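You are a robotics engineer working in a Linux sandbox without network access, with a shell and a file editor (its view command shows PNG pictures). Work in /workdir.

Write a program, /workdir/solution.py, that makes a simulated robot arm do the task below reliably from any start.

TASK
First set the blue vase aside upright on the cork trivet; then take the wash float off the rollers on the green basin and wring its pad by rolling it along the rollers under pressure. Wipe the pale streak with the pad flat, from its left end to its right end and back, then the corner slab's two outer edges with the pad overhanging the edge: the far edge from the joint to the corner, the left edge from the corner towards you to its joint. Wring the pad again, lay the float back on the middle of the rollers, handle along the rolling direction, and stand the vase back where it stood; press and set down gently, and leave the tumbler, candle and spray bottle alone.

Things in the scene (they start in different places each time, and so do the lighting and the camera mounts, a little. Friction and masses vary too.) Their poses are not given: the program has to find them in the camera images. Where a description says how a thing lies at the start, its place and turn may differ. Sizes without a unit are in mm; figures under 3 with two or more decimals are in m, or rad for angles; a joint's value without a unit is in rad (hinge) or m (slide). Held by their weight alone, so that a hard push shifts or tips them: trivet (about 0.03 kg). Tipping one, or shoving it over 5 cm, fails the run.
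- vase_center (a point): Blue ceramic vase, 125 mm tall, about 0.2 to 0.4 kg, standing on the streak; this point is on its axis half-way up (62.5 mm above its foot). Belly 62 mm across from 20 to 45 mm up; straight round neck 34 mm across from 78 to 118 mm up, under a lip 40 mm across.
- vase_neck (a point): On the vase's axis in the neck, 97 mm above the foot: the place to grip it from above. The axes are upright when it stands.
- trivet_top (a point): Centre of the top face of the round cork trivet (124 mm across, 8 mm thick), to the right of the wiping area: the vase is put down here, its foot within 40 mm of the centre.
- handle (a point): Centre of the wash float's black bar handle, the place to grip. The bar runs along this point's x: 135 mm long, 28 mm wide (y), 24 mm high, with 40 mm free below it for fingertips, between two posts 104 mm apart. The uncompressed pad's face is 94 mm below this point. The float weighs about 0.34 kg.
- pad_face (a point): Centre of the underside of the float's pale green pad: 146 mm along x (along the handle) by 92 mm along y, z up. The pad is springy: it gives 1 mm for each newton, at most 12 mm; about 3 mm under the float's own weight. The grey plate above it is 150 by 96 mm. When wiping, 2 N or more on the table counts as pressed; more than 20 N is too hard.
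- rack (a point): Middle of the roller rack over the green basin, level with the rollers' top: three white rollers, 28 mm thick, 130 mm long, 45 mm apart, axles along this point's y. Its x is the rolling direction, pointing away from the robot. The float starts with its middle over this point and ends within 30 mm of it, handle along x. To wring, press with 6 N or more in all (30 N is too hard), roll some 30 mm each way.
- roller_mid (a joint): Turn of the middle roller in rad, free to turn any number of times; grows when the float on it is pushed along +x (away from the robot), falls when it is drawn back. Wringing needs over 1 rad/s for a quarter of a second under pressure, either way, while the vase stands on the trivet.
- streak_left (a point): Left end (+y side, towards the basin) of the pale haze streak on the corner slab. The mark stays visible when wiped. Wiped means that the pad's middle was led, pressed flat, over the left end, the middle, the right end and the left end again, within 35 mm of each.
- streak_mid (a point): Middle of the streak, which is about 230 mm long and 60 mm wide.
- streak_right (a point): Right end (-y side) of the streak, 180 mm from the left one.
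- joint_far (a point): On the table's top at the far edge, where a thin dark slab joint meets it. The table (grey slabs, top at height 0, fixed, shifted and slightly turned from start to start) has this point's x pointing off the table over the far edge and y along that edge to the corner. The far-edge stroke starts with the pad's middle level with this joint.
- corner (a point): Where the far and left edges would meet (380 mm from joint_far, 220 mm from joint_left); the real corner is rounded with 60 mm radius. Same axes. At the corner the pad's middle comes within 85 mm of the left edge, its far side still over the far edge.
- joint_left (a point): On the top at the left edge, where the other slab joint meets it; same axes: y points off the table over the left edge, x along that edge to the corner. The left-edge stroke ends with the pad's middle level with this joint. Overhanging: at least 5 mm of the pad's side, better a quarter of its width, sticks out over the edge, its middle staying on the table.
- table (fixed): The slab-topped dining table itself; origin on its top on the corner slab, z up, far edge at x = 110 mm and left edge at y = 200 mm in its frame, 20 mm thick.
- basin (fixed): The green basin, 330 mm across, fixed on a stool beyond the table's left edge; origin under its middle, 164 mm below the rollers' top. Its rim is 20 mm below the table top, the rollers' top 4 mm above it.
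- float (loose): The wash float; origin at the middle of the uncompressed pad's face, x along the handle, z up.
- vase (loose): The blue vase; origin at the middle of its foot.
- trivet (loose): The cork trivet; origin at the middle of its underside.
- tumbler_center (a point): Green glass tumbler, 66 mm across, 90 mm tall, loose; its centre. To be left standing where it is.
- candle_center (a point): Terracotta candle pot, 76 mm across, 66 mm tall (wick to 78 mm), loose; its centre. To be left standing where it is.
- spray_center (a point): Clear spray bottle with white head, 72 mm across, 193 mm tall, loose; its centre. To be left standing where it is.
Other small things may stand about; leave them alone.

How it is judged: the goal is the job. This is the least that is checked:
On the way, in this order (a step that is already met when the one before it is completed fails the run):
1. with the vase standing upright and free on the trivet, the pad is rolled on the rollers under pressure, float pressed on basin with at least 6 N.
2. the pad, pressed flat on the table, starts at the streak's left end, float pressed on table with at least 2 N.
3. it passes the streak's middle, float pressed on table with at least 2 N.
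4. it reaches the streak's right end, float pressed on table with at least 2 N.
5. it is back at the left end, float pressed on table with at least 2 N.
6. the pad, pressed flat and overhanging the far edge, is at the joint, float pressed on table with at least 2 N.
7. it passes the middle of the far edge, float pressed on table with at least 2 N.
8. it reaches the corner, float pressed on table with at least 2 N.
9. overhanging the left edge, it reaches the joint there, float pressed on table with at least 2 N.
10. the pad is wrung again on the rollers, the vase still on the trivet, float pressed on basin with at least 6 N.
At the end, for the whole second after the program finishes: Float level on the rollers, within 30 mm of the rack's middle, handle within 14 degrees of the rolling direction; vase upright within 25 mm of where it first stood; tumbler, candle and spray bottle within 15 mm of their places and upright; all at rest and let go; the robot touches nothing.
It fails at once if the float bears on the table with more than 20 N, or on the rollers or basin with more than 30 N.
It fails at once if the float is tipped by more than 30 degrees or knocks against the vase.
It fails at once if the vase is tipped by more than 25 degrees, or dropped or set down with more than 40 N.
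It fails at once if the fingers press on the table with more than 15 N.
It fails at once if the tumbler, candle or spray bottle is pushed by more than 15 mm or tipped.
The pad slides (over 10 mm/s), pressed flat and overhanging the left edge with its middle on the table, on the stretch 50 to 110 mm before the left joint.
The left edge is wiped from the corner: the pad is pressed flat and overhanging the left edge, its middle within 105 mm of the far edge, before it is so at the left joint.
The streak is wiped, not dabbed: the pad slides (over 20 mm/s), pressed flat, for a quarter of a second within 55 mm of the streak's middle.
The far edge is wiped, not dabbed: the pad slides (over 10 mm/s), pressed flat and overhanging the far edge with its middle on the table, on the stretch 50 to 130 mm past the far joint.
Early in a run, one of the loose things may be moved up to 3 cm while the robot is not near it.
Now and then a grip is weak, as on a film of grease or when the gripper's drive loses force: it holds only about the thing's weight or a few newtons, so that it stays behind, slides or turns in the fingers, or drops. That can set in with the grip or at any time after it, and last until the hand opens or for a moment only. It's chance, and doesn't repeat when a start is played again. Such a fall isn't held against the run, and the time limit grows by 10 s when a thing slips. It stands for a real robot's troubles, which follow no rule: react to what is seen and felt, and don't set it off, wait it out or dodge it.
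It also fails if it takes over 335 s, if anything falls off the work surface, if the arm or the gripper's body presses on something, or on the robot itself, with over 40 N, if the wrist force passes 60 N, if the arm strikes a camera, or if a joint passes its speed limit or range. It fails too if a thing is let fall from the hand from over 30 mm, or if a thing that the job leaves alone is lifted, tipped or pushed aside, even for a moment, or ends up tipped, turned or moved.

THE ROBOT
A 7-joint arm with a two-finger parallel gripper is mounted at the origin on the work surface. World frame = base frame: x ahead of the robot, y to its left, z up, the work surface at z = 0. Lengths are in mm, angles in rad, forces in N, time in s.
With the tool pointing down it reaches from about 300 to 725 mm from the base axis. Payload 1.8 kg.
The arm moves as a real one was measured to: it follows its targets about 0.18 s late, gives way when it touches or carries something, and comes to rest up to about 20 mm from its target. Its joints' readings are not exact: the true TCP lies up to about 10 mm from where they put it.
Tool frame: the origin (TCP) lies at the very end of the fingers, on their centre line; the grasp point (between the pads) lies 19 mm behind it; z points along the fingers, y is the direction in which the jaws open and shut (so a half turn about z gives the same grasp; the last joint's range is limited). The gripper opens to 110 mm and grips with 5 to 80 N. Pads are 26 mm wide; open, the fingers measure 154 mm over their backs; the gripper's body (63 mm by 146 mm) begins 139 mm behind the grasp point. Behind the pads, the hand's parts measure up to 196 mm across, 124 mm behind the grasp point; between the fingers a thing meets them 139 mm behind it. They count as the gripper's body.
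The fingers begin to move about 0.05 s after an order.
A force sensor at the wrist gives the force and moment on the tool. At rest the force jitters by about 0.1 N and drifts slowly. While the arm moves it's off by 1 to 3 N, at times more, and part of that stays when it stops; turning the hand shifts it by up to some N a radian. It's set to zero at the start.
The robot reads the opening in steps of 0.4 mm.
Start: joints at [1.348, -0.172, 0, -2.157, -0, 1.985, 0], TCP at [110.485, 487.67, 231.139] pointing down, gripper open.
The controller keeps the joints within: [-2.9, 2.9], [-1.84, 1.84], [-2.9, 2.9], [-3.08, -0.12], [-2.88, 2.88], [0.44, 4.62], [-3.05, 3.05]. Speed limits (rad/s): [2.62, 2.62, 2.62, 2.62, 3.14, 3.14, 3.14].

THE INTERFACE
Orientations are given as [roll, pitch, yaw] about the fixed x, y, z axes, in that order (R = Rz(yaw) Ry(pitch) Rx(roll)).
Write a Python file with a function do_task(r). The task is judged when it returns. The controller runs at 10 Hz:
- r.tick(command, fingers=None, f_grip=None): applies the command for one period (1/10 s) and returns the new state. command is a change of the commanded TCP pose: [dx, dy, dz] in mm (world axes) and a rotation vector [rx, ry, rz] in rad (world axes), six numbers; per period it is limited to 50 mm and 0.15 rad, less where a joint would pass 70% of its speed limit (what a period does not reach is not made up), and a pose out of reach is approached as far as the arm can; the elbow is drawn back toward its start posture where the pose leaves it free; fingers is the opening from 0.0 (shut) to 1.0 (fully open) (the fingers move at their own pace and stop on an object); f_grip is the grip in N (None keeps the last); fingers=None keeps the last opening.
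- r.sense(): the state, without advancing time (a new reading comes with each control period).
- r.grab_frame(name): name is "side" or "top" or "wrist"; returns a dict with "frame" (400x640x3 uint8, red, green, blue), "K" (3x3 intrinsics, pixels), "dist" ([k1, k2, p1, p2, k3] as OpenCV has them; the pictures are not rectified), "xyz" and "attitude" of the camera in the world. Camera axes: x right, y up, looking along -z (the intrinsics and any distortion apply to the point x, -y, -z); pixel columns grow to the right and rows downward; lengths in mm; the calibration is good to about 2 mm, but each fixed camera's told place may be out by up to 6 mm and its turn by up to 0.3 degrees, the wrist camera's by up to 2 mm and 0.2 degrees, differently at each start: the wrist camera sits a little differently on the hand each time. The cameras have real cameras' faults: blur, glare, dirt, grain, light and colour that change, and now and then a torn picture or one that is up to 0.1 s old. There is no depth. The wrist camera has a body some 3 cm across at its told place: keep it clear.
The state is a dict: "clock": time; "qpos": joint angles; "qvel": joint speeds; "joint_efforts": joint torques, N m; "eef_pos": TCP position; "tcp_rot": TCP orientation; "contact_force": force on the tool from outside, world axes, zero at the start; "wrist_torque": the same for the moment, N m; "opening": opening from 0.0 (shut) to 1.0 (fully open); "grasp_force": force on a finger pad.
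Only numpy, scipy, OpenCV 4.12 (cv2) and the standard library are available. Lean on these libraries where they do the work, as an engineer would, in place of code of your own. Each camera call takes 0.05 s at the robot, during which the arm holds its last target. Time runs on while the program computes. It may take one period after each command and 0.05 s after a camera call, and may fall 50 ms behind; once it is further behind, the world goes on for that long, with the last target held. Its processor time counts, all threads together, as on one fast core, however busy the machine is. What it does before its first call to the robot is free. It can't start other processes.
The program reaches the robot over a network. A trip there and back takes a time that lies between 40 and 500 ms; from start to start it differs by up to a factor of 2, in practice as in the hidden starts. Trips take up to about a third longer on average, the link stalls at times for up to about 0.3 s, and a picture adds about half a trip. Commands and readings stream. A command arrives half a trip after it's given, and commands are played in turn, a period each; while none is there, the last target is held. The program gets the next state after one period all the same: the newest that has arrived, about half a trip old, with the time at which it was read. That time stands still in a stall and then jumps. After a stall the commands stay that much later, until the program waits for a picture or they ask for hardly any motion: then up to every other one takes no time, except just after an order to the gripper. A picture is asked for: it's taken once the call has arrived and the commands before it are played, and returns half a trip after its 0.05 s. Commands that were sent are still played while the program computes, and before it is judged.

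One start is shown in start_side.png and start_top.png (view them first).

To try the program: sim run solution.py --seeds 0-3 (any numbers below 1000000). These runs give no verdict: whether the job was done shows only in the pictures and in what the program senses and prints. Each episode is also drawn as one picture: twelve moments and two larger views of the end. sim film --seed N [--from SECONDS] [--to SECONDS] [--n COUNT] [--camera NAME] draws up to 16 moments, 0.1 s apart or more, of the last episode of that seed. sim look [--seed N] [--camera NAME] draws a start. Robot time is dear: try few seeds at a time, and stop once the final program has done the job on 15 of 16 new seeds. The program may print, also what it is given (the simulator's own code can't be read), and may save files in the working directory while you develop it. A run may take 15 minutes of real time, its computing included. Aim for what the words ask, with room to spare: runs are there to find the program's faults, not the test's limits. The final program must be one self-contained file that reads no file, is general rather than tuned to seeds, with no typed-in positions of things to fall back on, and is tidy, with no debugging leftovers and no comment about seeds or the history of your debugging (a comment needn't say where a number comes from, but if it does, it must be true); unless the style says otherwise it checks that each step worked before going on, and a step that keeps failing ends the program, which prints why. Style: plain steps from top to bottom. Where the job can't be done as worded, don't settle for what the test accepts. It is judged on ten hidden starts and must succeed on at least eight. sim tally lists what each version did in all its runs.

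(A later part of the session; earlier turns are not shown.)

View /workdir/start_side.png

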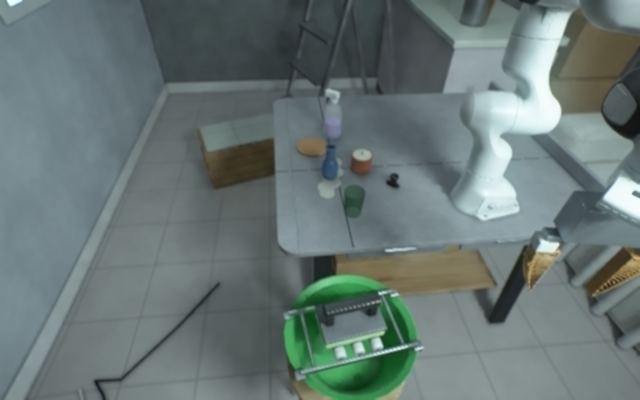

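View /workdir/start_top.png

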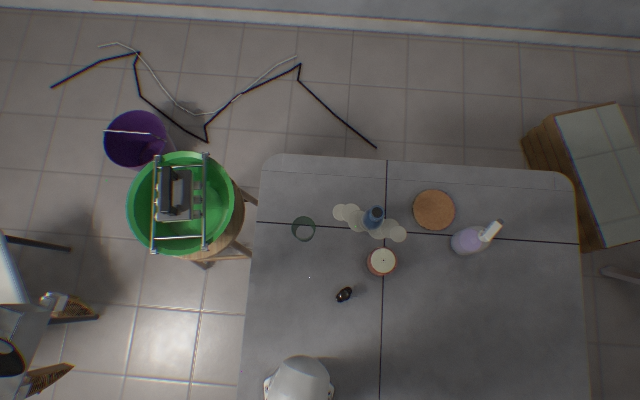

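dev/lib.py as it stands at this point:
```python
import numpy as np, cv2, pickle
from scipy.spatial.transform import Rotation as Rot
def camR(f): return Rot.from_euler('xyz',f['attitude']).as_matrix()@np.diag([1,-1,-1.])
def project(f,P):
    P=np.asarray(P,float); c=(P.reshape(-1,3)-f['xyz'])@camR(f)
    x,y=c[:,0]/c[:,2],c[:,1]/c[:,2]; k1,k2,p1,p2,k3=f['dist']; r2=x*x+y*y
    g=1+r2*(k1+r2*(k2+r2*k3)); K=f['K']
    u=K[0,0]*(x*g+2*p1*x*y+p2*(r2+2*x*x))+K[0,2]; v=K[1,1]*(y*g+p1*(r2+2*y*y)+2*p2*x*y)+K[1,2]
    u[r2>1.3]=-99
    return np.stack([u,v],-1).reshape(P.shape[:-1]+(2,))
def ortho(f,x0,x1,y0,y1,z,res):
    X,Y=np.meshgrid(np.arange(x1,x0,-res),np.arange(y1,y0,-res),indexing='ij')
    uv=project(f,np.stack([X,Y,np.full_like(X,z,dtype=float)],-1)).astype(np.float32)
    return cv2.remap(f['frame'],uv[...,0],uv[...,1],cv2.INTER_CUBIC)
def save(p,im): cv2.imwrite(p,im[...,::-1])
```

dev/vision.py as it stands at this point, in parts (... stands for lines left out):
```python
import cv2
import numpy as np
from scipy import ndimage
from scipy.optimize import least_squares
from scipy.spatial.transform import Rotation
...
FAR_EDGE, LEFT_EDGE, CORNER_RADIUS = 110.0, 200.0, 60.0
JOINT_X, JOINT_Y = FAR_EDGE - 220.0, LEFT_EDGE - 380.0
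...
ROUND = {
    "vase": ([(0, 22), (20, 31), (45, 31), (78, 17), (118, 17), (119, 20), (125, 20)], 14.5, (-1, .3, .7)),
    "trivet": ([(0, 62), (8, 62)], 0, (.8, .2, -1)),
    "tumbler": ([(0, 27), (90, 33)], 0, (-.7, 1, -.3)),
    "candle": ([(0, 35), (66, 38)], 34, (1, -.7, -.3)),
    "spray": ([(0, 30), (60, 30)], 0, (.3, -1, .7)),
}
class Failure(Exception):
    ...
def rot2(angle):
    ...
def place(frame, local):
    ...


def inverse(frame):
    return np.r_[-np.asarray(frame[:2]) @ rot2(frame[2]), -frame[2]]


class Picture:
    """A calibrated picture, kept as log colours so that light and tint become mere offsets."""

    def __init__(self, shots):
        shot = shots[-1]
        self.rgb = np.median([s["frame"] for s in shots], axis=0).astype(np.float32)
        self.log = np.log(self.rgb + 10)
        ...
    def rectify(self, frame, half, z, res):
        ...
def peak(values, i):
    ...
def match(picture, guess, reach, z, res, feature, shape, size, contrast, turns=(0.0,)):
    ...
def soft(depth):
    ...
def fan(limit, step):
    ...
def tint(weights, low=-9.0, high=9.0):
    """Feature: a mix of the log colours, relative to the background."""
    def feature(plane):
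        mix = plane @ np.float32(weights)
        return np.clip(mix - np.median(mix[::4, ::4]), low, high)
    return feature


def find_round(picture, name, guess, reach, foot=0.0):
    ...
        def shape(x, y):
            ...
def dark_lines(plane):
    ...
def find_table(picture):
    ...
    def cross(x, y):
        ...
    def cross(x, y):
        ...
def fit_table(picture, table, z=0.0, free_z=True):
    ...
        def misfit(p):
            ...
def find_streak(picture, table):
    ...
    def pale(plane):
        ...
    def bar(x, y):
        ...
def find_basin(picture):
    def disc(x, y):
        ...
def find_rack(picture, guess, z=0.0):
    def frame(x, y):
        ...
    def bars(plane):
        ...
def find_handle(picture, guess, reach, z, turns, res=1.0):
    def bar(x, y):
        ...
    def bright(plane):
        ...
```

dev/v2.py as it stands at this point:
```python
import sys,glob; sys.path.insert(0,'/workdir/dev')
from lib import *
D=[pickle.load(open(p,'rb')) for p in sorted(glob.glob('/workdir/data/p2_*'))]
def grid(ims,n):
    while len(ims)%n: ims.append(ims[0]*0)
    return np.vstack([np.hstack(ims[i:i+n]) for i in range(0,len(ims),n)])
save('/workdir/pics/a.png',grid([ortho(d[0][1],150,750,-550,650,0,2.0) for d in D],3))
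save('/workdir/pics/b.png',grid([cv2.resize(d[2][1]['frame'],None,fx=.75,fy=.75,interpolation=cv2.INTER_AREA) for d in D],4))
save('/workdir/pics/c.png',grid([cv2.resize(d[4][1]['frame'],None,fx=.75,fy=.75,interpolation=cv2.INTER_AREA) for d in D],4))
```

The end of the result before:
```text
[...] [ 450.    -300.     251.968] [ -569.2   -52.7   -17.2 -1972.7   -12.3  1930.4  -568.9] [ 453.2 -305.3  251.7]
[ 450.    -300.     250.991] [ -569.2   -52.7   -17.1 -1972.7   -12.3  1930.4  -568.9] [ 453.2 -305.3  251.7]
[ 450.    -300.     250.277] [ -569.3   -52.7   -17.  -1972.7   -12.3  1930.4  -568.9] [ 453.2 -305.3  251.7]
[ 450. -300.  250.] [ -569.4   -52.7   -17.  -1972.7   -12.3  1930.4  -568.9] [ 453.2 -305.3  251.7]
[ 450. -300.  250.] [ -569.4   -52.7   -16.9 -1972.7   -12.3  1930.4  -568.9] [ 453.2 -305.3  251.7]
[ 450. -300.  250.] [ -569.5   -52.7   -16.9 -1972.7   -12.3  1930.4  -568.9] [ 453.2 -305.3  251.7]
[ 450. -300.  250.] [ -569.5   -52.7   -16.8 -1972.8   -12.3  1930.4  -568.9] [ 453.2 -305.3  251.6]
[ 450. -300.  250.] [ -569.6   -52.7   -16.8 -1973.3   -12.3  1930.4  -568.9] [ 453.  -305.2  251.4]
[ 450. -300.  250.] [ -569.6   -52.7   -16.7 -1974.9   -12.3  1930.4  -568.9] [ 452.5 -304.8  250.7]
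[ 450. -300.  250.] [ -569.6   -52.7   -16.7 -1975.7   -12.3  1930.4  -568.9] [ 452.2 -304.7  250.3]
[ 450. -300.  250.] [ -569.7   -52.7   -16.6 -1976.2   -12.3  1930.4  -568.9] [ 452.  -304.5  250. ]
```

```bash
cd /workdir; cat > solution.py <<'E'
"""Set the vase aside, wring the float, wipe the streak and the two edges, and put everything back.

All positions are in the table's frame, in mm and rad. A flat pose is (x, y, yaw); the hand always
points down, so its pose is (x, y, z, yaw).
"""
from collections import deque

import cv2
import numpy as np
from scipy import ndimage
from scipy.optimize import least_squares
from scipy.spatial.transform import Rotation

cv2.setNumThreads(1)

# The table's outer edges and slab joints.
FAR_EDGE, LEFT_EDGE, CORNER_RADIUS = 110.0, 200.0, 60.0
JOINT_X, JOINT_Y = FAR_EDGE - 220.0, LEFT_EDGE - 380.0
TRIVET_TOP, ROLLER_TOP = 8.0, 4.0

# Round things: outline as (height, radius), radius of a top in another colour, and the mix of
# log red, green and blue that brings the body out against the grey table.
ROUND = {
    "vase": ([(0, 22), (20, 31), (45, 31), (78, 17), (118, 17), (119, 20), (125, 20)], 14.5, (-1, .3, .7)),
    "trivet": ([(0, 62), (8, 62)], 0, (.8, .2, -1)),
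    "tumbler": ([(0, 27), (90, 33)], 0, (-.7, 1, -.3)),
    "candle": ([(0, 35), (66, 38)], 34, (1, -.7, -.3)),
    "spray": ([(0, 30), (60, 30)], 0, (.3, -1, .7)),
}
KEEP_OUT = {"vase": 31, "trivet": 62, "tumbler": 32, "candle": 38, "spray": 50}

# What is carried, seen from above: half length, half width and rounding radius.
FLOAT_BODY = (75, 48, 0)
VASE_BODY = (0, 25, 31)  # with the fingers at its sides

HOVER = 230.0  # the fingertips clear everything at this height
NECK_GRIP, HANDLE_GRIP = 80.0, 75.0  # fingertips above the vase's foot and the pad's face
CARRY = 22.0  # loads travel this low, so that they stay upright if they slip
WIPE_FORCE, WRING_FORCE = 8.5, 13.0
TRIES = 4


class Failure(Exception):
    """The job cannot go on."""


class Trouble(Exception):
    """A step went wrong and can be tried again."""


# ---------------------------------------------------------------- geometry

def rot2(angle):
    c, s = np.cos(angle), np.sin(angle)
    return np.array([[c, -s], [s, c]])


def place(frame, local):
    """Points or flat poses given in a flat frame, expressed in that frame's parent."""
    out = np.array(local, float)
    out[..., :2] = out[..., :2] @ rot2(frame[2]).T + frame[:2]
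    out[..., 2:] += frame[2]
    return out


def inverse(frame):
    return np.r_[-np.asarray(frame[:2]) @ rot2(frame[2]), -frame[2]]


def rigid(shift, turn):
    """4x4 transform from a shift and a rotation vector."""
    out = np.eye(4)
    out[:3, :3], out[:3, 3] = cv2.Rodrigues(np.array(turn, float))[0], shift
    return out


def at_height(poses, z):
    return np.insert(np.array(poses, float), 2, z, axis=-1)


def hand_frame(joints):
    """The tool frame in the base frame, from the arm's modified Denavit-Hartenberg links."""
    links = [(0, 333, 0), (0, 0, -1), (0, 316, 1), (82.5, 0, 1), (-82.5, 384, -1), (0, 0, 1), (88, 348.3, 1)]
    out = np.eye(4)
    for (a, d, sa), c, s in zip(links, np.cos(joints), np.sin(joints)):
        ca = 1 - abs(sa)
        out = out @ [[c, -s, 0, a], [s * ca, c * ca, -sa, -sa * d], [s * sa, c * sa, ca, ca * d], [0, 0, 0, 1]]
    return out


# ---------------------------------------------------------------- vision

class Picture:
    """A calibrated picture, kept as log colours so that light and tint become mere offsets."""

    def __init__(self, r, camera, count=1):
        shots = [r.grab_frame(camera) for _ in range(count)]
        self.camera, self.K, self.dist = camera, shots[-1]["K"], shots[-1]["dist"]
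        self.log = np.log(np.median([shot["frame"] for shot in shots], axis=0).astype(np.float32) + 10)
        turn = Rotation.from_euler("xyz", shots[-1]["attitude"]) * Rotation.from_euler("x", np.pi)
        self.told = self.pose = rigid(shots[-1]["xyz"], turn.as_rotvec())

    @property
    def eye(self):
        return self.pose[:3, 3]

    def rectify(self, frame, half, z, res):
        """The plane at height z around a flat frame; rows count along its x, columns along its y."""
        n = np.ceil(np.divide(half, res)).astype(int)
        grid = np.zeros((3, 3))
        grid[:2, :2] = res * rot2(frame[2])[:, ::-1]
        grid[:, 2] = np.r_[place(frame, -n * res), z] - self.eye
        to_grid = np.linalg.inv(self.pose[:3, :3].T @ grid)
        u, v = cv2.initUndistortRectifyMap(self.K, self.dist, to_grid, np.eye(3),
                                           (2 * n[1] + 1, 2 * n[0] + 1), cv2.CV_32FC1)
        return cv2.remap(self.log, u, v, cv2.INTER_LINEAR, borderMode=cv2.BORDER_REPLICATE)

    def shows(self, ray):
        """Whether a ray (x, y, 1) lies inside the picture and clear of the open fingers."""
        inside = abs(ray[0]) < 0.76 and abs(ray[1]) < 0.45
        return inside and (self.camera != "wrist" or ray[1] < 0 or abs(ray[0]) < 0.19)


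def peak(values):
    """Where the maximum lies, to a fraction of a sample."""
    i = int(np.argmax(values))
    if not 0 < i < len(values) - 1:
        return float(i)
    a, b, c = values[i - 1:i + 2]
    return i + 0.5 * (a - c) / min(a - 2 * b + c, -1e-9)


def soft(depth):
    """1 inside a shape and 0 outside it, from the depth inside its outline."""
    return np.clip(0.5 + depth / 2, 0, 1)


def fan(limit, step):
    return np.radians(np.arange(-limit, limit + step / 2, step))


def match(picture, guess, reach, z, res, feature, shape, size, contrast, turns=(0.0,)):
    """The flat pose near guess where shape(x, y) best fits feature(plane), and a score up to 1."""
    n = np.ceil(np.divide(size, res)).astype(int)
    x, y = res * np.mgrid[-n[0]:n[0] + 1, -n[1]:n[1] + 1]
    template = cv2.GaussianBlur(shape(x, y).astype(np.float32), (0, 0), 0.8)
    poses, scores = [], []
    for turn in turns:
        frame = np.add(guess, [0, 0, turn])
        plane = feature(picture.rectify(frame, np.add(size, reach), z, res)).astype(np.float32)
        gain = cv2.matchTemplate(plane, template, cv2.TM_CCOEFF) / (template.var() * template.size)
        score = cv2.matchTemplate(plane, template, cv2.TM_CCOEFF_NORMED) * np.clip(gain / contrast, 0, 1)
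        i, j = np.unravel_index(score.argmax(), score.shape)
        shift = np.array([peak(score[:, j]), peak(score[i])]) - (np.array(score.shape) - 1) / 2
        poses.append(place(frame, [*(res * shift), 0]))
        scores.append(score[i, j])
    pose = poses[int(np.argmax(scores))]
    pose[2] = guess[2] + np.interp(peak(scores), range(len(turns)), turns)
    return pose, max(scores)


def tint(weights, low, high):
    """Feature: a mix of the log colours, relative to the background."""
    def feature(plane):
        mix = plane @ np.float32(weights)
        return np.clip(mix - np.median(mix[::4, ::4]), low, high)
    return feature


def find_joint_cross(picture):
    """The table's frame, roughly, from the cross of its two dark joints."""
    def dark_lines(plane):
        grey = cv2.GaussianBlur(plane.mean(axis=2), (0, 0), 0.7)
        return np.minimum(cv2.morphologyEx(grey, cv2.MORPH_BLACKHAT, np.ones((5, 5))), 0.4)

    def cross(x, y):
        return soft(2.5 - np.minimum(abs(x), abs(y)))

    below_camera = [picture.eye[0] + 200, picture.eye[1], 0]
    pose, score = match(picture, below_camera, (200, 350), 0, 3.0, dark_lines, cross, (200, 250), 0.1, fan(12, 1))
    return place(pose, [-JOINT_X, -JOINT_Y, 0]), score


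def line_marks(picture, width):
    """Points seen on the joints and edges, as rows of (camera ray, axis, the line's level on that axis)."""
    lines = [(0, JOINT_X, range(-420, 190, 20), True), (1, JOINT_Y, range(-260, 100, 20), True)]
    if width < 20:  # a wide search would mistake things on the floor for the edges
        lines += [(0, FAR_EDGE, range(-420, 130, 20), False), (1, LEFT_EDGE, range(-260, 40, 20), False)]
    half = (280, 440)
    plane = picture.rectify(np.zeros(3), half, 0, 1.0).mean(axis=2)
    marks = []
    for axis, level, stations, is_joint in lines:
        middle = int(level) + half[axis]
        strip = np.moveaxis(plane, axis, 0)[middle - width - 8:middle + width + 9]
        strip = ndimage.gaussian_filter1d(ndimage.uniform_filter1d(strip, 19, axis=1), 1.8, 0, order=1 + is_joint)
        response = strip[8:-8] / 0.016 if is_joint else abs(strip[8:-8]) / 0.008
        for station in stations:
            profile = response[:, station + half[1 - axis]]
            point = np.insert([float(station), 0], axis, level - width + peak(profile))
            ray = (point - picture.eye) @ picture.pose[:3, :3]
            if profile.max() > 1 and picture.shows(ray / ray[2]):
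                marks.append((*ray, axis, level))
    return np.reshape(marks, (-1, 5))


def fit_to_table(pictures, camera_pose, spread):
    """The errors, of known spread, for which camera_pose(picture, errors) lays the pictures onto the table."""
    def misfit(scaled):
        out = [scaled]
        for picture, seen in zip(pictures, marks):
            pose = camera_pose(picture, scaled * spread)
            rays = seen[:, :3] @ pose[:3, :3].T
            points = pose[:2, 3] - rays[:, :2] * pose[2, 3] / rays[:, 2:]
            out.append(points[range(len(seen)), seen[:, 3].astype(int)] - seen[:, 4])
        return np.concatenate(out)

    scaled = np.zeros(len(spread))
    for width in (35, 12, 5):
        for picture in pictures:
            picture.pose = camera_pose(picture, scaled * spread)
        marks = [line_marks(picture, width) for picture in pictures]
        fit = least_squares(misfit, scaled, loss="cauchy", f_scale=max(width / 6, 1.5), ftol=1e-4, max_nfev=25)
        scaled = fit.x
    agree = abs(fit.fun[len(spread):]) < 2
    if agree.sum() < 22 * len(pictures) or agree.mean() < 0.6:
        raise Trouble("the table's joints and edges do not fit the pictures")
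    return scaled * spread


def find_round(picture, name, guess, reach, foot=0.0):
    """Where an upright round thing stands, by its silhouette as this camera would see it, and a score."""
    outline, cap, weights = ROUND[name]
    heights, radii = np.transpose(outline)
    levels = np.linspace(0, heights[-1], 16)
    z = foot + heights[-1] / 2
    scales = (picture.eye[2] - z) / (picture.eye[2] - foot - levels)
    rings = np.interp(levels, heights, radii) * scales

    def shape(x, y):
        away = np.hypot(x - lean[:, :1, None], y - lean[:, 1:, None])
        body = soft((rings[:, None, None] - away).max(axis=0))
        if name == "tumbler":  # clear where one looks through both its mouth and its bottom
            return body - soft(np.minimum(rings[0] - away[0], rings[-1] - away[-1]) - 2)
        return body - soft(cap * scales[-1] - away[-1]) if cap else body

    spot = np.array(guess[:2], float)
    for span, res in ((reach, 3.0), (15, 1.5), (6, 1.0)):
        lean = np.outer(scales - 1, spot - picture.eye[:2])
        size = abs(lean).max(axis=0) + rings.max() + 10
        pose, score = match(picture, [*spot, 0], span, z, res, tint(weights, -0.05, 0.5), shape, size, 0.08)
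        spot = pose[:2]
    return spot, score


def find_streak(picture, near):
    """The flat pose of the streak's middle, y towards its left end, and a score."""
    def pale(plane):
        grey = plane.mean(axis=2)
        return np.clip(grey - cv2.medianBlur(np.uint8(grey * 45), 61) / np.float32(45), 0, 0.25)

    def bar(x, y):
        return soft(30 - np.hypot(x, np.maximum(abs(y) - 86, 0)))

    return match(picture, [*near, 0], (24, 90), 0, 3.0, pale, bar, (45, 130), 0.06, fan(45, 3))


def find_rack(picture, guess, reach):
    """The flat pose of the rack, by its rails and cross-bars over the green basin, and a score."""
    def not_green(plane):
        green = np.clip(plane @ np.float32((-.5, 1, -.5)), 0, 0.4)
        return cv2.morphologyEx(green, cv2.MORPH_BLACKHAT, np.ones((11, 11)))

    def bars(x, y):
        return np.maximum(soft(4 - abs(abs(y) - 75)), soft(4 - abs(abs(x) - 111)) * (abs(y) < 75))

    return match(picture, guess, reach, ROLLER_TOP - 14, 1.5, not_green, bars, (122, 86), 0.1, fan(30, 1.5))


def find_basin(picture):
    """The flat pose of the rack, searching all the space left of the table for the basin, and a score."""
    def disc(x, y):
        return soft(163 - np.hypot(x, y))

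    green = tint((-.5, 1, -.5), 0, 0.3)
    middle, _ = match(picture, [0, LEFT_EDGE + 250, 0], (300, 200), -20, 4.0, green, disc, (190, 190), 0.1)
    return find_rack(picture, middle, 20)


def find_handle(picture, guess, reach, surface, turns):
    """The flat pose of the float, by its black handle, and a score."""
    def bar(x, y):
        return -soft(np.minimum(67.5 - abs(x), 14 - abs(y)))

    return match(picture, guess, reach, surface + 101, 1.0, lambda p: p.max(axis=2), bar, (72, 26), 0.15, turns)


def sure(found, least, what):
    """What a search found, if its score is good enough."""
    value, score = found
    if not score >= least:
        raise Trouble(f"cannot see {what} (score {score:.2f})")
    return value


# ---------------------------------------------------------------- planning

def clearance(poses, body, obstacles):
    """Gap between the body at each flat pose and each round obstacle (x, y, radius)."""
    dx, dy = obstacles[:, 0] - poses[:, :1], obstacles[:, 1] - poses[:, 1:2]
    c, s = np.cos(poses[:, 2:]), np.sin(poses[:, 2:])
    u, v = abs(c * dx + s * dy) - body[0], abs(c * dy - s * dx) - body[1]
    outside = np.hypot(np.maximum(u, 0), np.maximum(v, 0)) + np.minimum(np.maximum(u, v), 0)
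    return outside - body[2] - obstacles[:, 2]


def over(value):
    return np.maximum(value, 0)


def line(start, end, spacing=25):
    return np.linspace(start, end, int(np.hypot(*np.subtract(end, start)[:2]) / spacing) + 3)


def bend(nominal, slack, body, obstacles, wishes, starts):
    """Bend a path of flat poses, each within about its slack, to keep the body clear of the obstacles."""
    def cost(flat):
        change = flat.reshape(-1, 3) * [1, 1, 0.01]
        path = nominal + change
        gaps = clearance(np.r_[path, (path[1:] + path[:-1]) / 2], body, obstacles).ravel()
        return np.r_[(change / slack).ravel(), (np.diff(change, axis=0) / [10, 10, 0.15]).ravel(),
                     over(30 - gaps) / 8, over(7 - gaps) * 2, over(abs(path[:, 2] + 0.7) - 2) * 100,
                     wishes(path, change)]

    fits = [least_squares(cost, (np.broadcast_to(start, nominal.shape) * [1, 1, 100.0]).ravel(),
                          method="lm", ftol=1e-3, max_nfev=30 * nominal.size) for start in starts]
    return nominal + min(fits, key=lambda fit: fit.cost).x.reshape(-1, 3) * [1, 1, 0.01]


def plan_route(start, end, body, obstacles, first_slack=(.05, .05, .001), last_slack=(.05, .05, .001)):
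    """A low path between two flat poses that leaves the table's top no more than they do."""
    nominal = line(start, end, 30)
    slack = np.tile([150, 150, 2.0], (len(nominal), 1))
    slack[0], slack[-1] = first_slack, last_slack
    bow = np.outer(np.sin(np.linspace(0, np.pi, len(nominal))), [120, 0, 0])

    def wishes(path, change):
        return np.r_[over(path[:, 0] - FAR_EDGE + 45) / 5, over(np.hypot(*change[-1, :2]) - 18) * 2]

    path = bend(nominal, slack, body, obstacles, wishes, [0 * bow, bow, -bow])
    gaps = clearance(path, body, obstacles).min(axis=1)
    if gaps.min() < min(gaps[0], gaps[-1], 5) - 5:
        raise Failure("there is no free way between the things on the table")
    return path


def plan_streak(streak, obstacles):
    """The pad's path from the streak's left end to its right end."""
    nominal = place(streak, line([0, 90, -np.pi / 2], [0, -90, -np.pi / 2], 20))

    def wishes(path, change):  # stay on the streak, and leave the left joint to the edge stroke
        side = path[:, 1] + 73 * abs(np.sin(path[:, 2])) + 46 * abs(np.cos(path[:, 2]))
        near_joint = nominal[:, 0] < JOINT_X + 70
        return np.r_[over(np.hypot(change[:, 0], change[:, 1]) - 27), over(side - LEFT_EDGE) * near_joint / 3]

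    starts = [[10, 0, turn] for turn in (0, -0.7, 0.7, 1.4)]
    path = bend(nominal, np.array([9, 9, 0.6]), FLOAT_BODY, obstacles, wishes, starts)
    miss = np.hypot(*(path - nominal)[:, :2].T).max()
    if miss > 35:
        print(f"Something stands in the streak's way: the pad's middle has to stay {miss:.0f} mm off it.")
    return path


def plan_edges(obstacles):
    """The pad's path from the far joint round the corner to the left joint, a quarter of it overhanging."""
    inset = 22.0
    centre = np.array([FAR_EDGE, LEFT_EDGE]) - CORNER_RADIUS
    arc = np.array([[*(centre + rot2(a) @ [CORNER_RADIUS - inset, 0]), a - np.pi / 2]
                    for a in np.linspace(0, np.pi / 2, 7)])
    far = line([FAR_EDGE - inset, JOINT_Y, -np.pi / 2], arc[0], 30)[:-1]
    left = line(arc[-1], [JOINT_X, LEFT_EDGE - inset, 0], 25)[1:]
    nominal = np.r_[far, arc, left]

    def wishes(path, change):
        return over(abs(change[:, :2]) - 10).ravel()

    return bend(nominal, np.array([5, 5, 0.2]), FLOAT_BODY, obstacles, wishes, [np.zeros(3)])


# ---------------------------------------------------------------- the arm

class Arm:
    """Leads the hand in the table's frame, making up for friction, sag and the errors of the readings."""

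    # Expected size of the errors: joint readings, wrist camera's shift and turn, the table's place and turn.
    SPREAD = np.r_[[0.015] * 7, [1.2] * 3, [0.002] * 3, 4, 4, 0.003]
    WEIGHT = np.array([1, 1, 1, 100.0])  # a turn of the hand counted as a length

    def __init__(self, r, table):
        self.r, self.table = r, table
        self.errors = np.zeros(len(self.SPREAD))
        self.forces = deque(maxlen=4)
        self.zero = np.zeros(3)
        self.push = None  # the downward force to keep up, in place of the height
        self.watch = None  # called every period while something is held
        self.read(r.sense())
        self.goal = self.pose.copy()
        self.trail = deque([self.goal] * 10, maxlen=10)

    def hand(self, joints, errors):
        x, y, yaw = inverse(self.table + errors[13:])
        return rigid([x, y, 0], [0, 0, yaw]) @ hand_frame(joints + errors[:7])

    def camera_pose(self, picture, errors):
        return self.hand(picture.joints, errors) @ picture.mount @ rigid(errors[7:10], errors[10:13])

    def read(self, state):
        self.state = state
        hand = self.hand(state["qpos"], self.errors)
        yaw, *self.tilt = Rotation.from_matrix(hand[:3, :3] * [1, -1, -1]).as_euler("zxy")
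        self.pose = np.r_[hand[:3, 3], yaw]
        self.gap = 110 * state["opening"]
        self.forces.append(state["contact_force"])
        self.force = state["contact_force"] - self.zero
        self.mean_force = np.mean(self.forces, axis=0) - self.zero

    def tick(self, goal, **fingers):
        """One period. The readings come late, so they are compared with the nearest of the recent goals."""
        goal = np.array(goal, float)
        weight = self.WEIGHT * [1, 1, self.push is None, 1]
        misses = np.linspace(np.array(self.trail)[:-3], np.array(self.trail)[1:-2], 8).reshape(-1, 4) - self.pose
        miss = misses[np.linalg.norm(misses * weight, axis=1).argmin()]
        step = goal - self.goal + 0.12 * np.clip(miss * weight, -10, 10) / self.WEIGHT
        if self.push is not None:
            step[2] = np.clip(0.09 * (self.force[2] - self.push), -0.7, 1.5)
            goal[2] = self.goal[2] + step[2]
        self.goal = goal
        self.trail.append(goal)
        to_base = rot2(self.table[2])
        command = np.r_[to_base @ step[:2], step[2], -0.1 * to_base @ self.tilt, step[3]]
        self.read(self.r.tick(command, **fingers))
        if np.linalg.norm(self.force) > 24:
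            raise Trouble("the hand met too much resistance")
        if self.watch:
            self.watch()

    def wait(self, periods):
        for _ in range(periods):
            self.tick(self.goal)

    def follow(self, path, speed):
        """Go along the hand poses, speeding up and slowing down smoothly."""
        path = np.vstack([self.goal, path])
        steps = np.diff(path, axis=0) * [1, 1, self.push is None, min(60 + speed, 300)]
        along = np.r_[0, np.cumsum(np.linalg.norm(steps, axis=1))]
        cruise = int(10 * along[-1] / speed) + 1
        progress = np.cumsum(np.convolve(np.ones(cruise), np.hanning(9)))
        for s in progress * along[-1] / progress[-1]:
            self.tick([np.interp(s, along, column) for column in path.T])

    def settle(self, tolerance=2.5):
        """Wait until the hand rests at its goal."""
        for _ in range(45):
            before = self.pose
            self.tick(self.goal)
            weight = self.WEIGHT * [1, 1, self.push is None, 1]
            miss = abs((self.goal - self.pose) * weight).max()
            if miss < tolerance and abs((self.pose - before) * weight).max() < 0.4 and abs(self.state["qvel"]).max() < 0.03:
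                return
        if miss > tolerance + 8:
            raise Trouble(f"the hand stays {miss:.0f} mm from its goal")

    def to_height(self, z, speed):
        self.follow([np.r_[self.goal[:2], z, self.goal[3]]], speed)

    def hover(self, pose, tolerance=8.0):
        """Rise above everything, then go to a flat pose."""
        if self.goal[2] < HOVER - 1:
            self.to_height(HOVER, 130)
        self.follow([at_height(pose, HOVER)], 260)
        self.settle(tolerance)

    def set_fingers(self, gap, grip=None):
        """Open or close the fingers and wait for them to stop."""
        self.tick(self.goal, fingers=gap / 110, f_grip=grip)
        gaps = []
        while len(gaps) < 9 or (np.ptp(gaps[-4:]) > 0.5 and len(gaps) < 40):
            self.tick(self.goal)
            gaps.append(self.gap)

    def tare(self):
        self.wait(4)
        self.zero = np.mean(self.forces, axis=0)

    def press(self, force):
        """Bear down until the surface pushes back with this force, and keep it so."""
        self.push = force
        for _ in range(90):
            self.tick(self.goal)
            if self.force[2] > 0.8 * force:
                return
        raise Trouble("no surface was felt")

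    def let_up(self):
        """Stop pressing, and take the present height as the goal."""
        self.push = None

    def look(self):
        picture = Picture(self.r, "wrist")
        picture.joints = self.r.sense()["qpos"]
        picture.mount = np.linalg.inv(hand_frame(picture.joints)) @ picture.told
        picture.pose = self.camera_pose(picture, self.errors)
        return picture


# ---------------------------------------------------------------- steps

def attempt(what, step, *arguments):
    """Do a step, trying again when it goes wrong."""
    for _ in range(TRIES):
        try:
            return step(*arguments)
        except Trouble as trouble:
            print(f"Trouble while {what}: {trouble}")
    raise Failure(f"{what} went wrong {TRIES} times")


def find_table_and_rack(r):
    """The table's frame in the base frame, the top camera's pose, and roughly the rack's."""
    picture = Picture(r, "top", 3)
    cross = sure(find_joint_cross(picture), 0.3, "the table's joints")

    def camera_pose(picture, errors):
        x, y, yaw = inverse(cross + errors[:3])
        return rigid([x, y, errors[3]], [0, 0, yaw]) @ picture.told

    errors = fit_to_table([picture], camera_pose, np.array([5, 5, 0.02, 4]))
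    picture.pose = camera_pose(picture, errors)
    return cross + errors[:3], picture.pose, sure(find_basin(picture), 0.35, "the rack")


def calibrate(arm):
    """Find the errors of the joint readings from three wrist pictures of the table's lines."""
    pictures = []
    for view in ([JOINT_X + 50, JOINT_Y - 60, -0.3], [0, JOINT_Y + 100, -np.pi / 2], [-10, LEFT_EDGE - 130, 0]):
        arm.hover(view, 15)
        pictures.append(arm.look())
    arm.errors = fit_to_table(pictures, arm.camera_pose, arm.SPREAD)


def survey(arm, top_pose, rack):
    """From beside the table, find the things on it with the top camera."""
    arm.hover(place(rack, [-45, 0, 0]))
    picture = Picture(arm.r, "top", 3)
    picture.pose = top_pose
    things = {name: sure(find_round(picture, name, [-70, -170], (220, 380)), 0.35, f"the {name}") for name in ROUND}
    return picture, things


def keep_out(things, *but):
    return np.array([[*spot, KEEP_OUT[name]] for name, spot in things.items() if name not in but])


def carry_vase(arm, things, target, leeway):
    """Carry the vase to the target, give or take the leeway; returns where it was and where it is."""
    def foot_height(spot):
        return TRIVET_TOP if np.hypot(*(spot - things["trivet"])) < 62 else 0.0

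    def look_down(guess):
        found = find_round(arm.look(), "vase", guess, 60, foot_height(guess))
        return sure(found, 0.6, "the vase standing upright")

    obstacles = keep_out(things, "vase", "trivet")
    path = plan_route([*things["vase"], 0], [*target, 0], VASE_BODY, obstacles,
                      (.05, .05, 1.5), (leeway, leeway, 1.5))
    arm.hover(path[0])
    start = look_down(things["vase"])
    path[:, :2] += np.linspace(start - path[0, :2], 0, len(path))

    arm.set_fingers(70)
    arm.follow([at_height(path[0], foot_height(start) + 145)], 110)
    arm.settle(4)
    arm.to_height(foot_height(start) + NECK_GRIP, 60)
    arm.settle()
    arm.tare()
    arm.set_fingers(0, 30)
    arm.look()
    arm.to_height(CARRY + NECK_GRIP, 40)
    arm.settle(4)
    arm.look()
    arm.follow(at_height(path, CARRY + NECK_GRIP), 70)
    arm.settle()
    arm.look()
    arm.tare()
    arm.press(5)
    arm.let_up()
    arm.set_fingers(70)
    arm.to_height(HOVER, 100)
    arm.set_fingers(110)
    return start, look_down(path[-1, :2])


def take_float(arm, guess, surface):
    arm.hover(place(guess, [-45, 0, 0]))
    pose = sure(find_handle(arm.look(), guess, 50, surface, fan(30, 2)), 0.4, "the float's handle")
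    arm.set_fingers(70)
    arm.follow([at_height(pose, surface + 130)], 110)
    arm.settle(4)
    arm.to_height(surface + HANDLE_GRIP - 4, 60)
    arm.settle()
    arm.tare()
    arm.set_fingers(0, 60)
    arm.look()
    arm.to_height(CARRY + HANDLE_GRIP, 40)
    arm.settle(4)
    arm.look()


def stroke(arm, obstacles, surface, force, speed, *paths):
    here = arm.goal[[0, 1, 3]]
    arm.follow(at_height(plan_route(here, paths[0][0], FLOAT_BODY, obstacles), CARRY + HANDLE_GRIP), 100)
    arm.settle()
    arm.look()
    arm.to_height(surface + HANDLE_GRIP + 6, 40)
    arm.tare()
    arm.press(force)
    for path in paths:
        arm.settle(4)
        arm.follow(at_height(path, 0), speed)
    arm.settle(4)
    arm.look()
    arm.let_up()
    arm.to_height(CARRY + HANDLE_GRIP, 40)


def wring(arm, obstacles, rack):
    rolls = [place(rack, [[a, 0, 0], [b, 0, 0]]) for a, b in ((0, 30), (30, -30), (-30, 0))]
    stroke(arm, obstacles, ROLLER_TOP, WRING_FORCE, 45, *rolls)


def do_job(r):
    table, top_pose, rack = attempt("finding the table", find_table_and_rack, r)
    arm = Arm(r, table)
    attempt("calibrating", calibrate, arm)

    _, things = attempt("surveying", survey, arm, top_pose, rack)
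    rack = sure(find_rack(arm.look(), rack, 25), 0.4, "the rack")
    home, aside = carry_vase(arm, things, things["trivet"], 6)

    picture, things = attempt("surveying", survey, arm, top_pose, rack)
    streak = sure(find_streak(picture, home), 0.4, "the streak")
    obstacles = keep_out(things)
    along_streak, along_edges = plan_streak(streak, obstacles), plan_edges(obstacles)
    take_float(arm, rack, ROLLER_TOP)
    wring(arm, obstacles, rack)
    stroke(arm, obstacles, 0, WIPE_FORCE, 40, along_streak, along_streak[::-1])
    stroke(arm, obstacles, 0, WIPE_FORCE, 45, along_edges)
    wring(arm, obstacles, rack)
    arm.tare()
    arm.press(3.5)
    arm.let_up()
    arm.set_fingers(70)
    arm.to_height(HOVER, 100)
    arm.set_fingers(110)
    _, things = attempt("surveying", survey, arm, top_pose, rack)
    arm.look()
    carry_vase(arm, things, home, 0.05)


def do_task(r):
    try:
        do_job(r)
    except (Failure, Trouble) as why:
        print("Stopped:", why)
E
cat > dev/t5.py <<'E'
import sys,glob,time; sys.path.insert(0,'/workdir/dev'); sys.path.insert(0,'/workdir')
from lib import pickle,save
from solution import *
np.set_printoptions(suppress=True,linewidth=200,precision=1)
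class Fake:
    def __init__(s,f): s.f=f
    def grab_frame(s,n): return s.f
def draw(im,path,body,col,step=1):
    for p in path[::step]:
        a,b=body[0]+body[2],body[1]+body[2]
        q=place(p,[[a,b],[a,-b],[-a,-b],[-a,b]]); cv2.polylines(im,[np.int32(px(q))],True,col,1)
def px(q): q=np.atleast_2d(q); return np.c_[(-q[:,1]+400)/1.5,(-q[:,0]+180)/1.5]
ims=[]
for p in sorted(glob.glob('/workdir/data/p2_*')):
    d=pickle.load(open(p,'rb')); t0=time.time()
    table,tp,rack=find_table_and_rack(Fake(d[0][1])); t1=time.time()
    pic=Picture(Fake(d[3][1]),'top'); pic.pose=tp
    F={n:find_round(pic,n,[-70,-170],(220,380)) for n in ROUND}; things={n:F[n][0] for n in F}
    # paint the vase pale to stand in for its absence
    from lib import project
    u=project(d[3][1],[[*place(table,things['vase']),z] for z in(10,60,110)])
    m=np.zeros((400,640),np.uint8)
    for q,rr in zip(u,(11,12,10)): cv2.circle(m,tuple(np.int32(q+.5)),rr,1,-1)
    pic.log=np.log(cv2.inpaint(d[3][1]['frame'],m,3,cv2.INPAINT_TELEA).astype(np.float32)+10)
    st,s=find_streak(pic,things['vase']); t2=time.time()
    vp=plan_route([*things['vase'],0],[*things['trivet'],0],VASE_BODY,keep_out(things,'vase','trivet'),(.05,.05,1.5),(6,6,1.5)); t3=time.time()
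    vg=clearance(vp,VASE_BODY,keep_out(things,'vase','trivet')).min()
    things['vase']=vp[-1,:2]; ob=keep_out(things)
    a=plan_streak(st,ob); t4=time.time(); e=plan_edges(ob); t5=time.time()
    r1=plan_route(rack,a[0],FLOAT_BODY,ob); r2=plan_route(a[0],e[0],FLOAT_BODY,ob); r3=plan_route(e[-1],rack,FLOAT_BODY,ob); t6=time.time()
    nom=place(st,line([0,90,0],[0,-90,0],20))
    print(p[-10:-4],'streak',st*[1,1,57.3],round(s,2),'dev',np.hypot(*(a-nom)[:,:2].T)[[0,5,6,-1]],'gaps',np.array([vg]+[clearance(x,FLOAT_BODY,ob).min() for x in (a,e,r1,r2,r3)]),'e',e[0]*[1,1,57.3],e[-1]*[1,1,57.3],'t',np.diff([t0,t1,t2,t3,t4,t5,t6]))
    im=np.uint8(np.clip((np.exp(pic.rectify([-60,-50,np.pi],(240,450),0,1.5))-10)*1.3,0,255)).copy()
    draw(im,a,FLOAT_BODY,(255,255,0),3); draw(im,a[-1:],FLOAT_BODY,(255,255,0)); draw(im,e[[0,12,15,18,-1]],FLOAT_BODY,(0,255,255))
    for x,c in((vp,(0,0,255)),(r1,(255,0,255)),(r2,(255,0,255)),(r3,(255,0,255)),(a,(255,255,0)),(nom,(255,0,0))): cv2.polylines(im,[np.int32(px(x[:,:2]))],False,c,1)
    for o in ob: cv2.circle(im,tuple(np.int32(px(o[:2])[0])),int(o[2]/1.5),(255,0,0),1)
    ims.append(im)
ims.append(im*0); save('/workdir/pics/a.png',np.vstack([np.hstack(ims[i:i+3]) for i in range(0,15,3)]))
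E
OMP_NUM_THREADS=1 python3 dev/t5.py
```

View /workdir/pics/a.png

```text
Something stands in the streak's way: the pad's middle has to stay 57 mm off it.
0313c7 streak [-106.5   40.7   10.2] 0.46 dev [19.3 57.5 51.  12.2] gaps [24.2  4.1 18.3 10.2 10.2 48. ] e [  93.4 -177.   -62.3] [-110.  178.    0.] t [0.4 0.1 0.1 0.3 0.  0.5]
0feb15 streak [-70.6 -95.5  -1.3] 0.55 dev [3.9 3.5 4.5 3. ] gaps [30.  27.4 37.8 27.9 27.9 37.8] e [  88. -180.  -90.] [-110.  178.    0.] t [0.4 0.1 0.1 0.2 0.  0.2]
3f8f14 streak [-20.2 -43.5 -20. ] 0.66 dev [0.  0.6 0.8 0.2] gaps [ 38.7  29.6  55.3  41.1  41.1 127.5] e [  88. -180.  -90.] [-110.  178.    0.] t [0.4 0.1 0.2 0.1 0.  0.4]
4b8201 streak [34.9 51.6  0.3] 0.67 dev [0. 0. 0. 0.] gaps [ 79.7  98.7  23.6 105.4  23.6  65.2] e [  89.8 -178.9  -84.3] [-110.  178.    0.] t [0.4 0.1 0.2 0.3 0.  0.3]
56ad34 streak [-55.2  57.3  10.9] 0.59 dev [17.2  0.1  0.   1.2] gaps [41.3 27.1 25.9 27.1 27.1 25.9] e [  88. -180.  -90.] [-109.6  180.1   -9.8] t [0.3 0.1 0.1 0.2 0.  0.1]
714311 streak [-44.   49.9  25.1] 0.76 dev [13.4  0.7  0.3  0. ] gaps [38.8 23.1 25.5 23.1 23.1 25.5] e [  88. -180.  -90.] [-109.6  180.3   -9.9] t [0.4 0.1 0.1 0.1 0.  0.1]
79396d streak [ 42.2 -31.4   8.9] 0.8 dev [0. 0. 0. 0.] gaps [28.2 85.  65.5 85.  85.  65.5] e [  88. -180.  -90.] [-110.  178.    0.] t [0.4 0.1 0.1 0.3 0.  0.3]
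7e3475 streak [-50.   98.6  20.4] 0.46 dev [24.3  5.2  9.5 25.6] gaps [25.1  7.3 68.4 58.8 29.  78.1] e [  88. -180.  -90.] [-110.  178.    0.] t [0.4 0.1 0.1 0.1 0.  0.4]
b1ca4d streak [-45.6   1.7   5.4] 0.7 dev [0.  0.  0.1 4.6] gaps [28.2 26.5 70.4 78.6 63.3 70.4] e [  88. -180.  -90.] [-110.  178.    0.] t [0.3 0.1 0.1 0.1 0.  0.3]
b3eb4d streak [-39.2 109.7  15.2] 0.63 dev [28.7  1.6  0.5  0. ] gaps [28.6 60.8 41.8 76.1 41.8 79.7] e [  88. -180.  -90.] [-110.  178.    0.] t [0.3 0.1 0.3 0.1 0.  0.3]
c00b42 streak [ -8.4 -61.8   3.4] 0.5 dev [0. 0. 0. 0.] gaps [68.2 56.8 21.  47.7 57.1 21. ] e [  88. -180.  -90.] [-108.9  182.6  -13.6] t [0.3 0.1 0.2 0.3 0.1 0.3]
cbc4d8 streak [-36.3  -0.6  20.1] 0.76 dev [0. 0. 0. 0.] gaps [23.6 33.6 55.2 33.6 33.6 56.2] e [  88. -180.  -90.] [-110.  178.    0.] t [0.3 0.1 0.1 0.3 0.  0.4]
d8bc51 streak [14.2 32.6 -8. ] 0.55 dev [0. 0. 0. 0.] gaps [ 51.9  78.8  90.4 112.   97.7  90.4] e [  88. -180.  -90.] [-110.  178.    0.] t [0.3 0.1 0.3 0.3 0.  0.3]
e3219b streak [-21.3  88.  -19. ] 0.58 dev [ 0.   2.8  5.3 18.6] gaps [29.5 20.6 54.4 68.6 55.2 54.4] e [  88. -180.  -90.] [-110.  178.    0.] t [0.4 0.1 0.2 0.2 0.  0.3]
```

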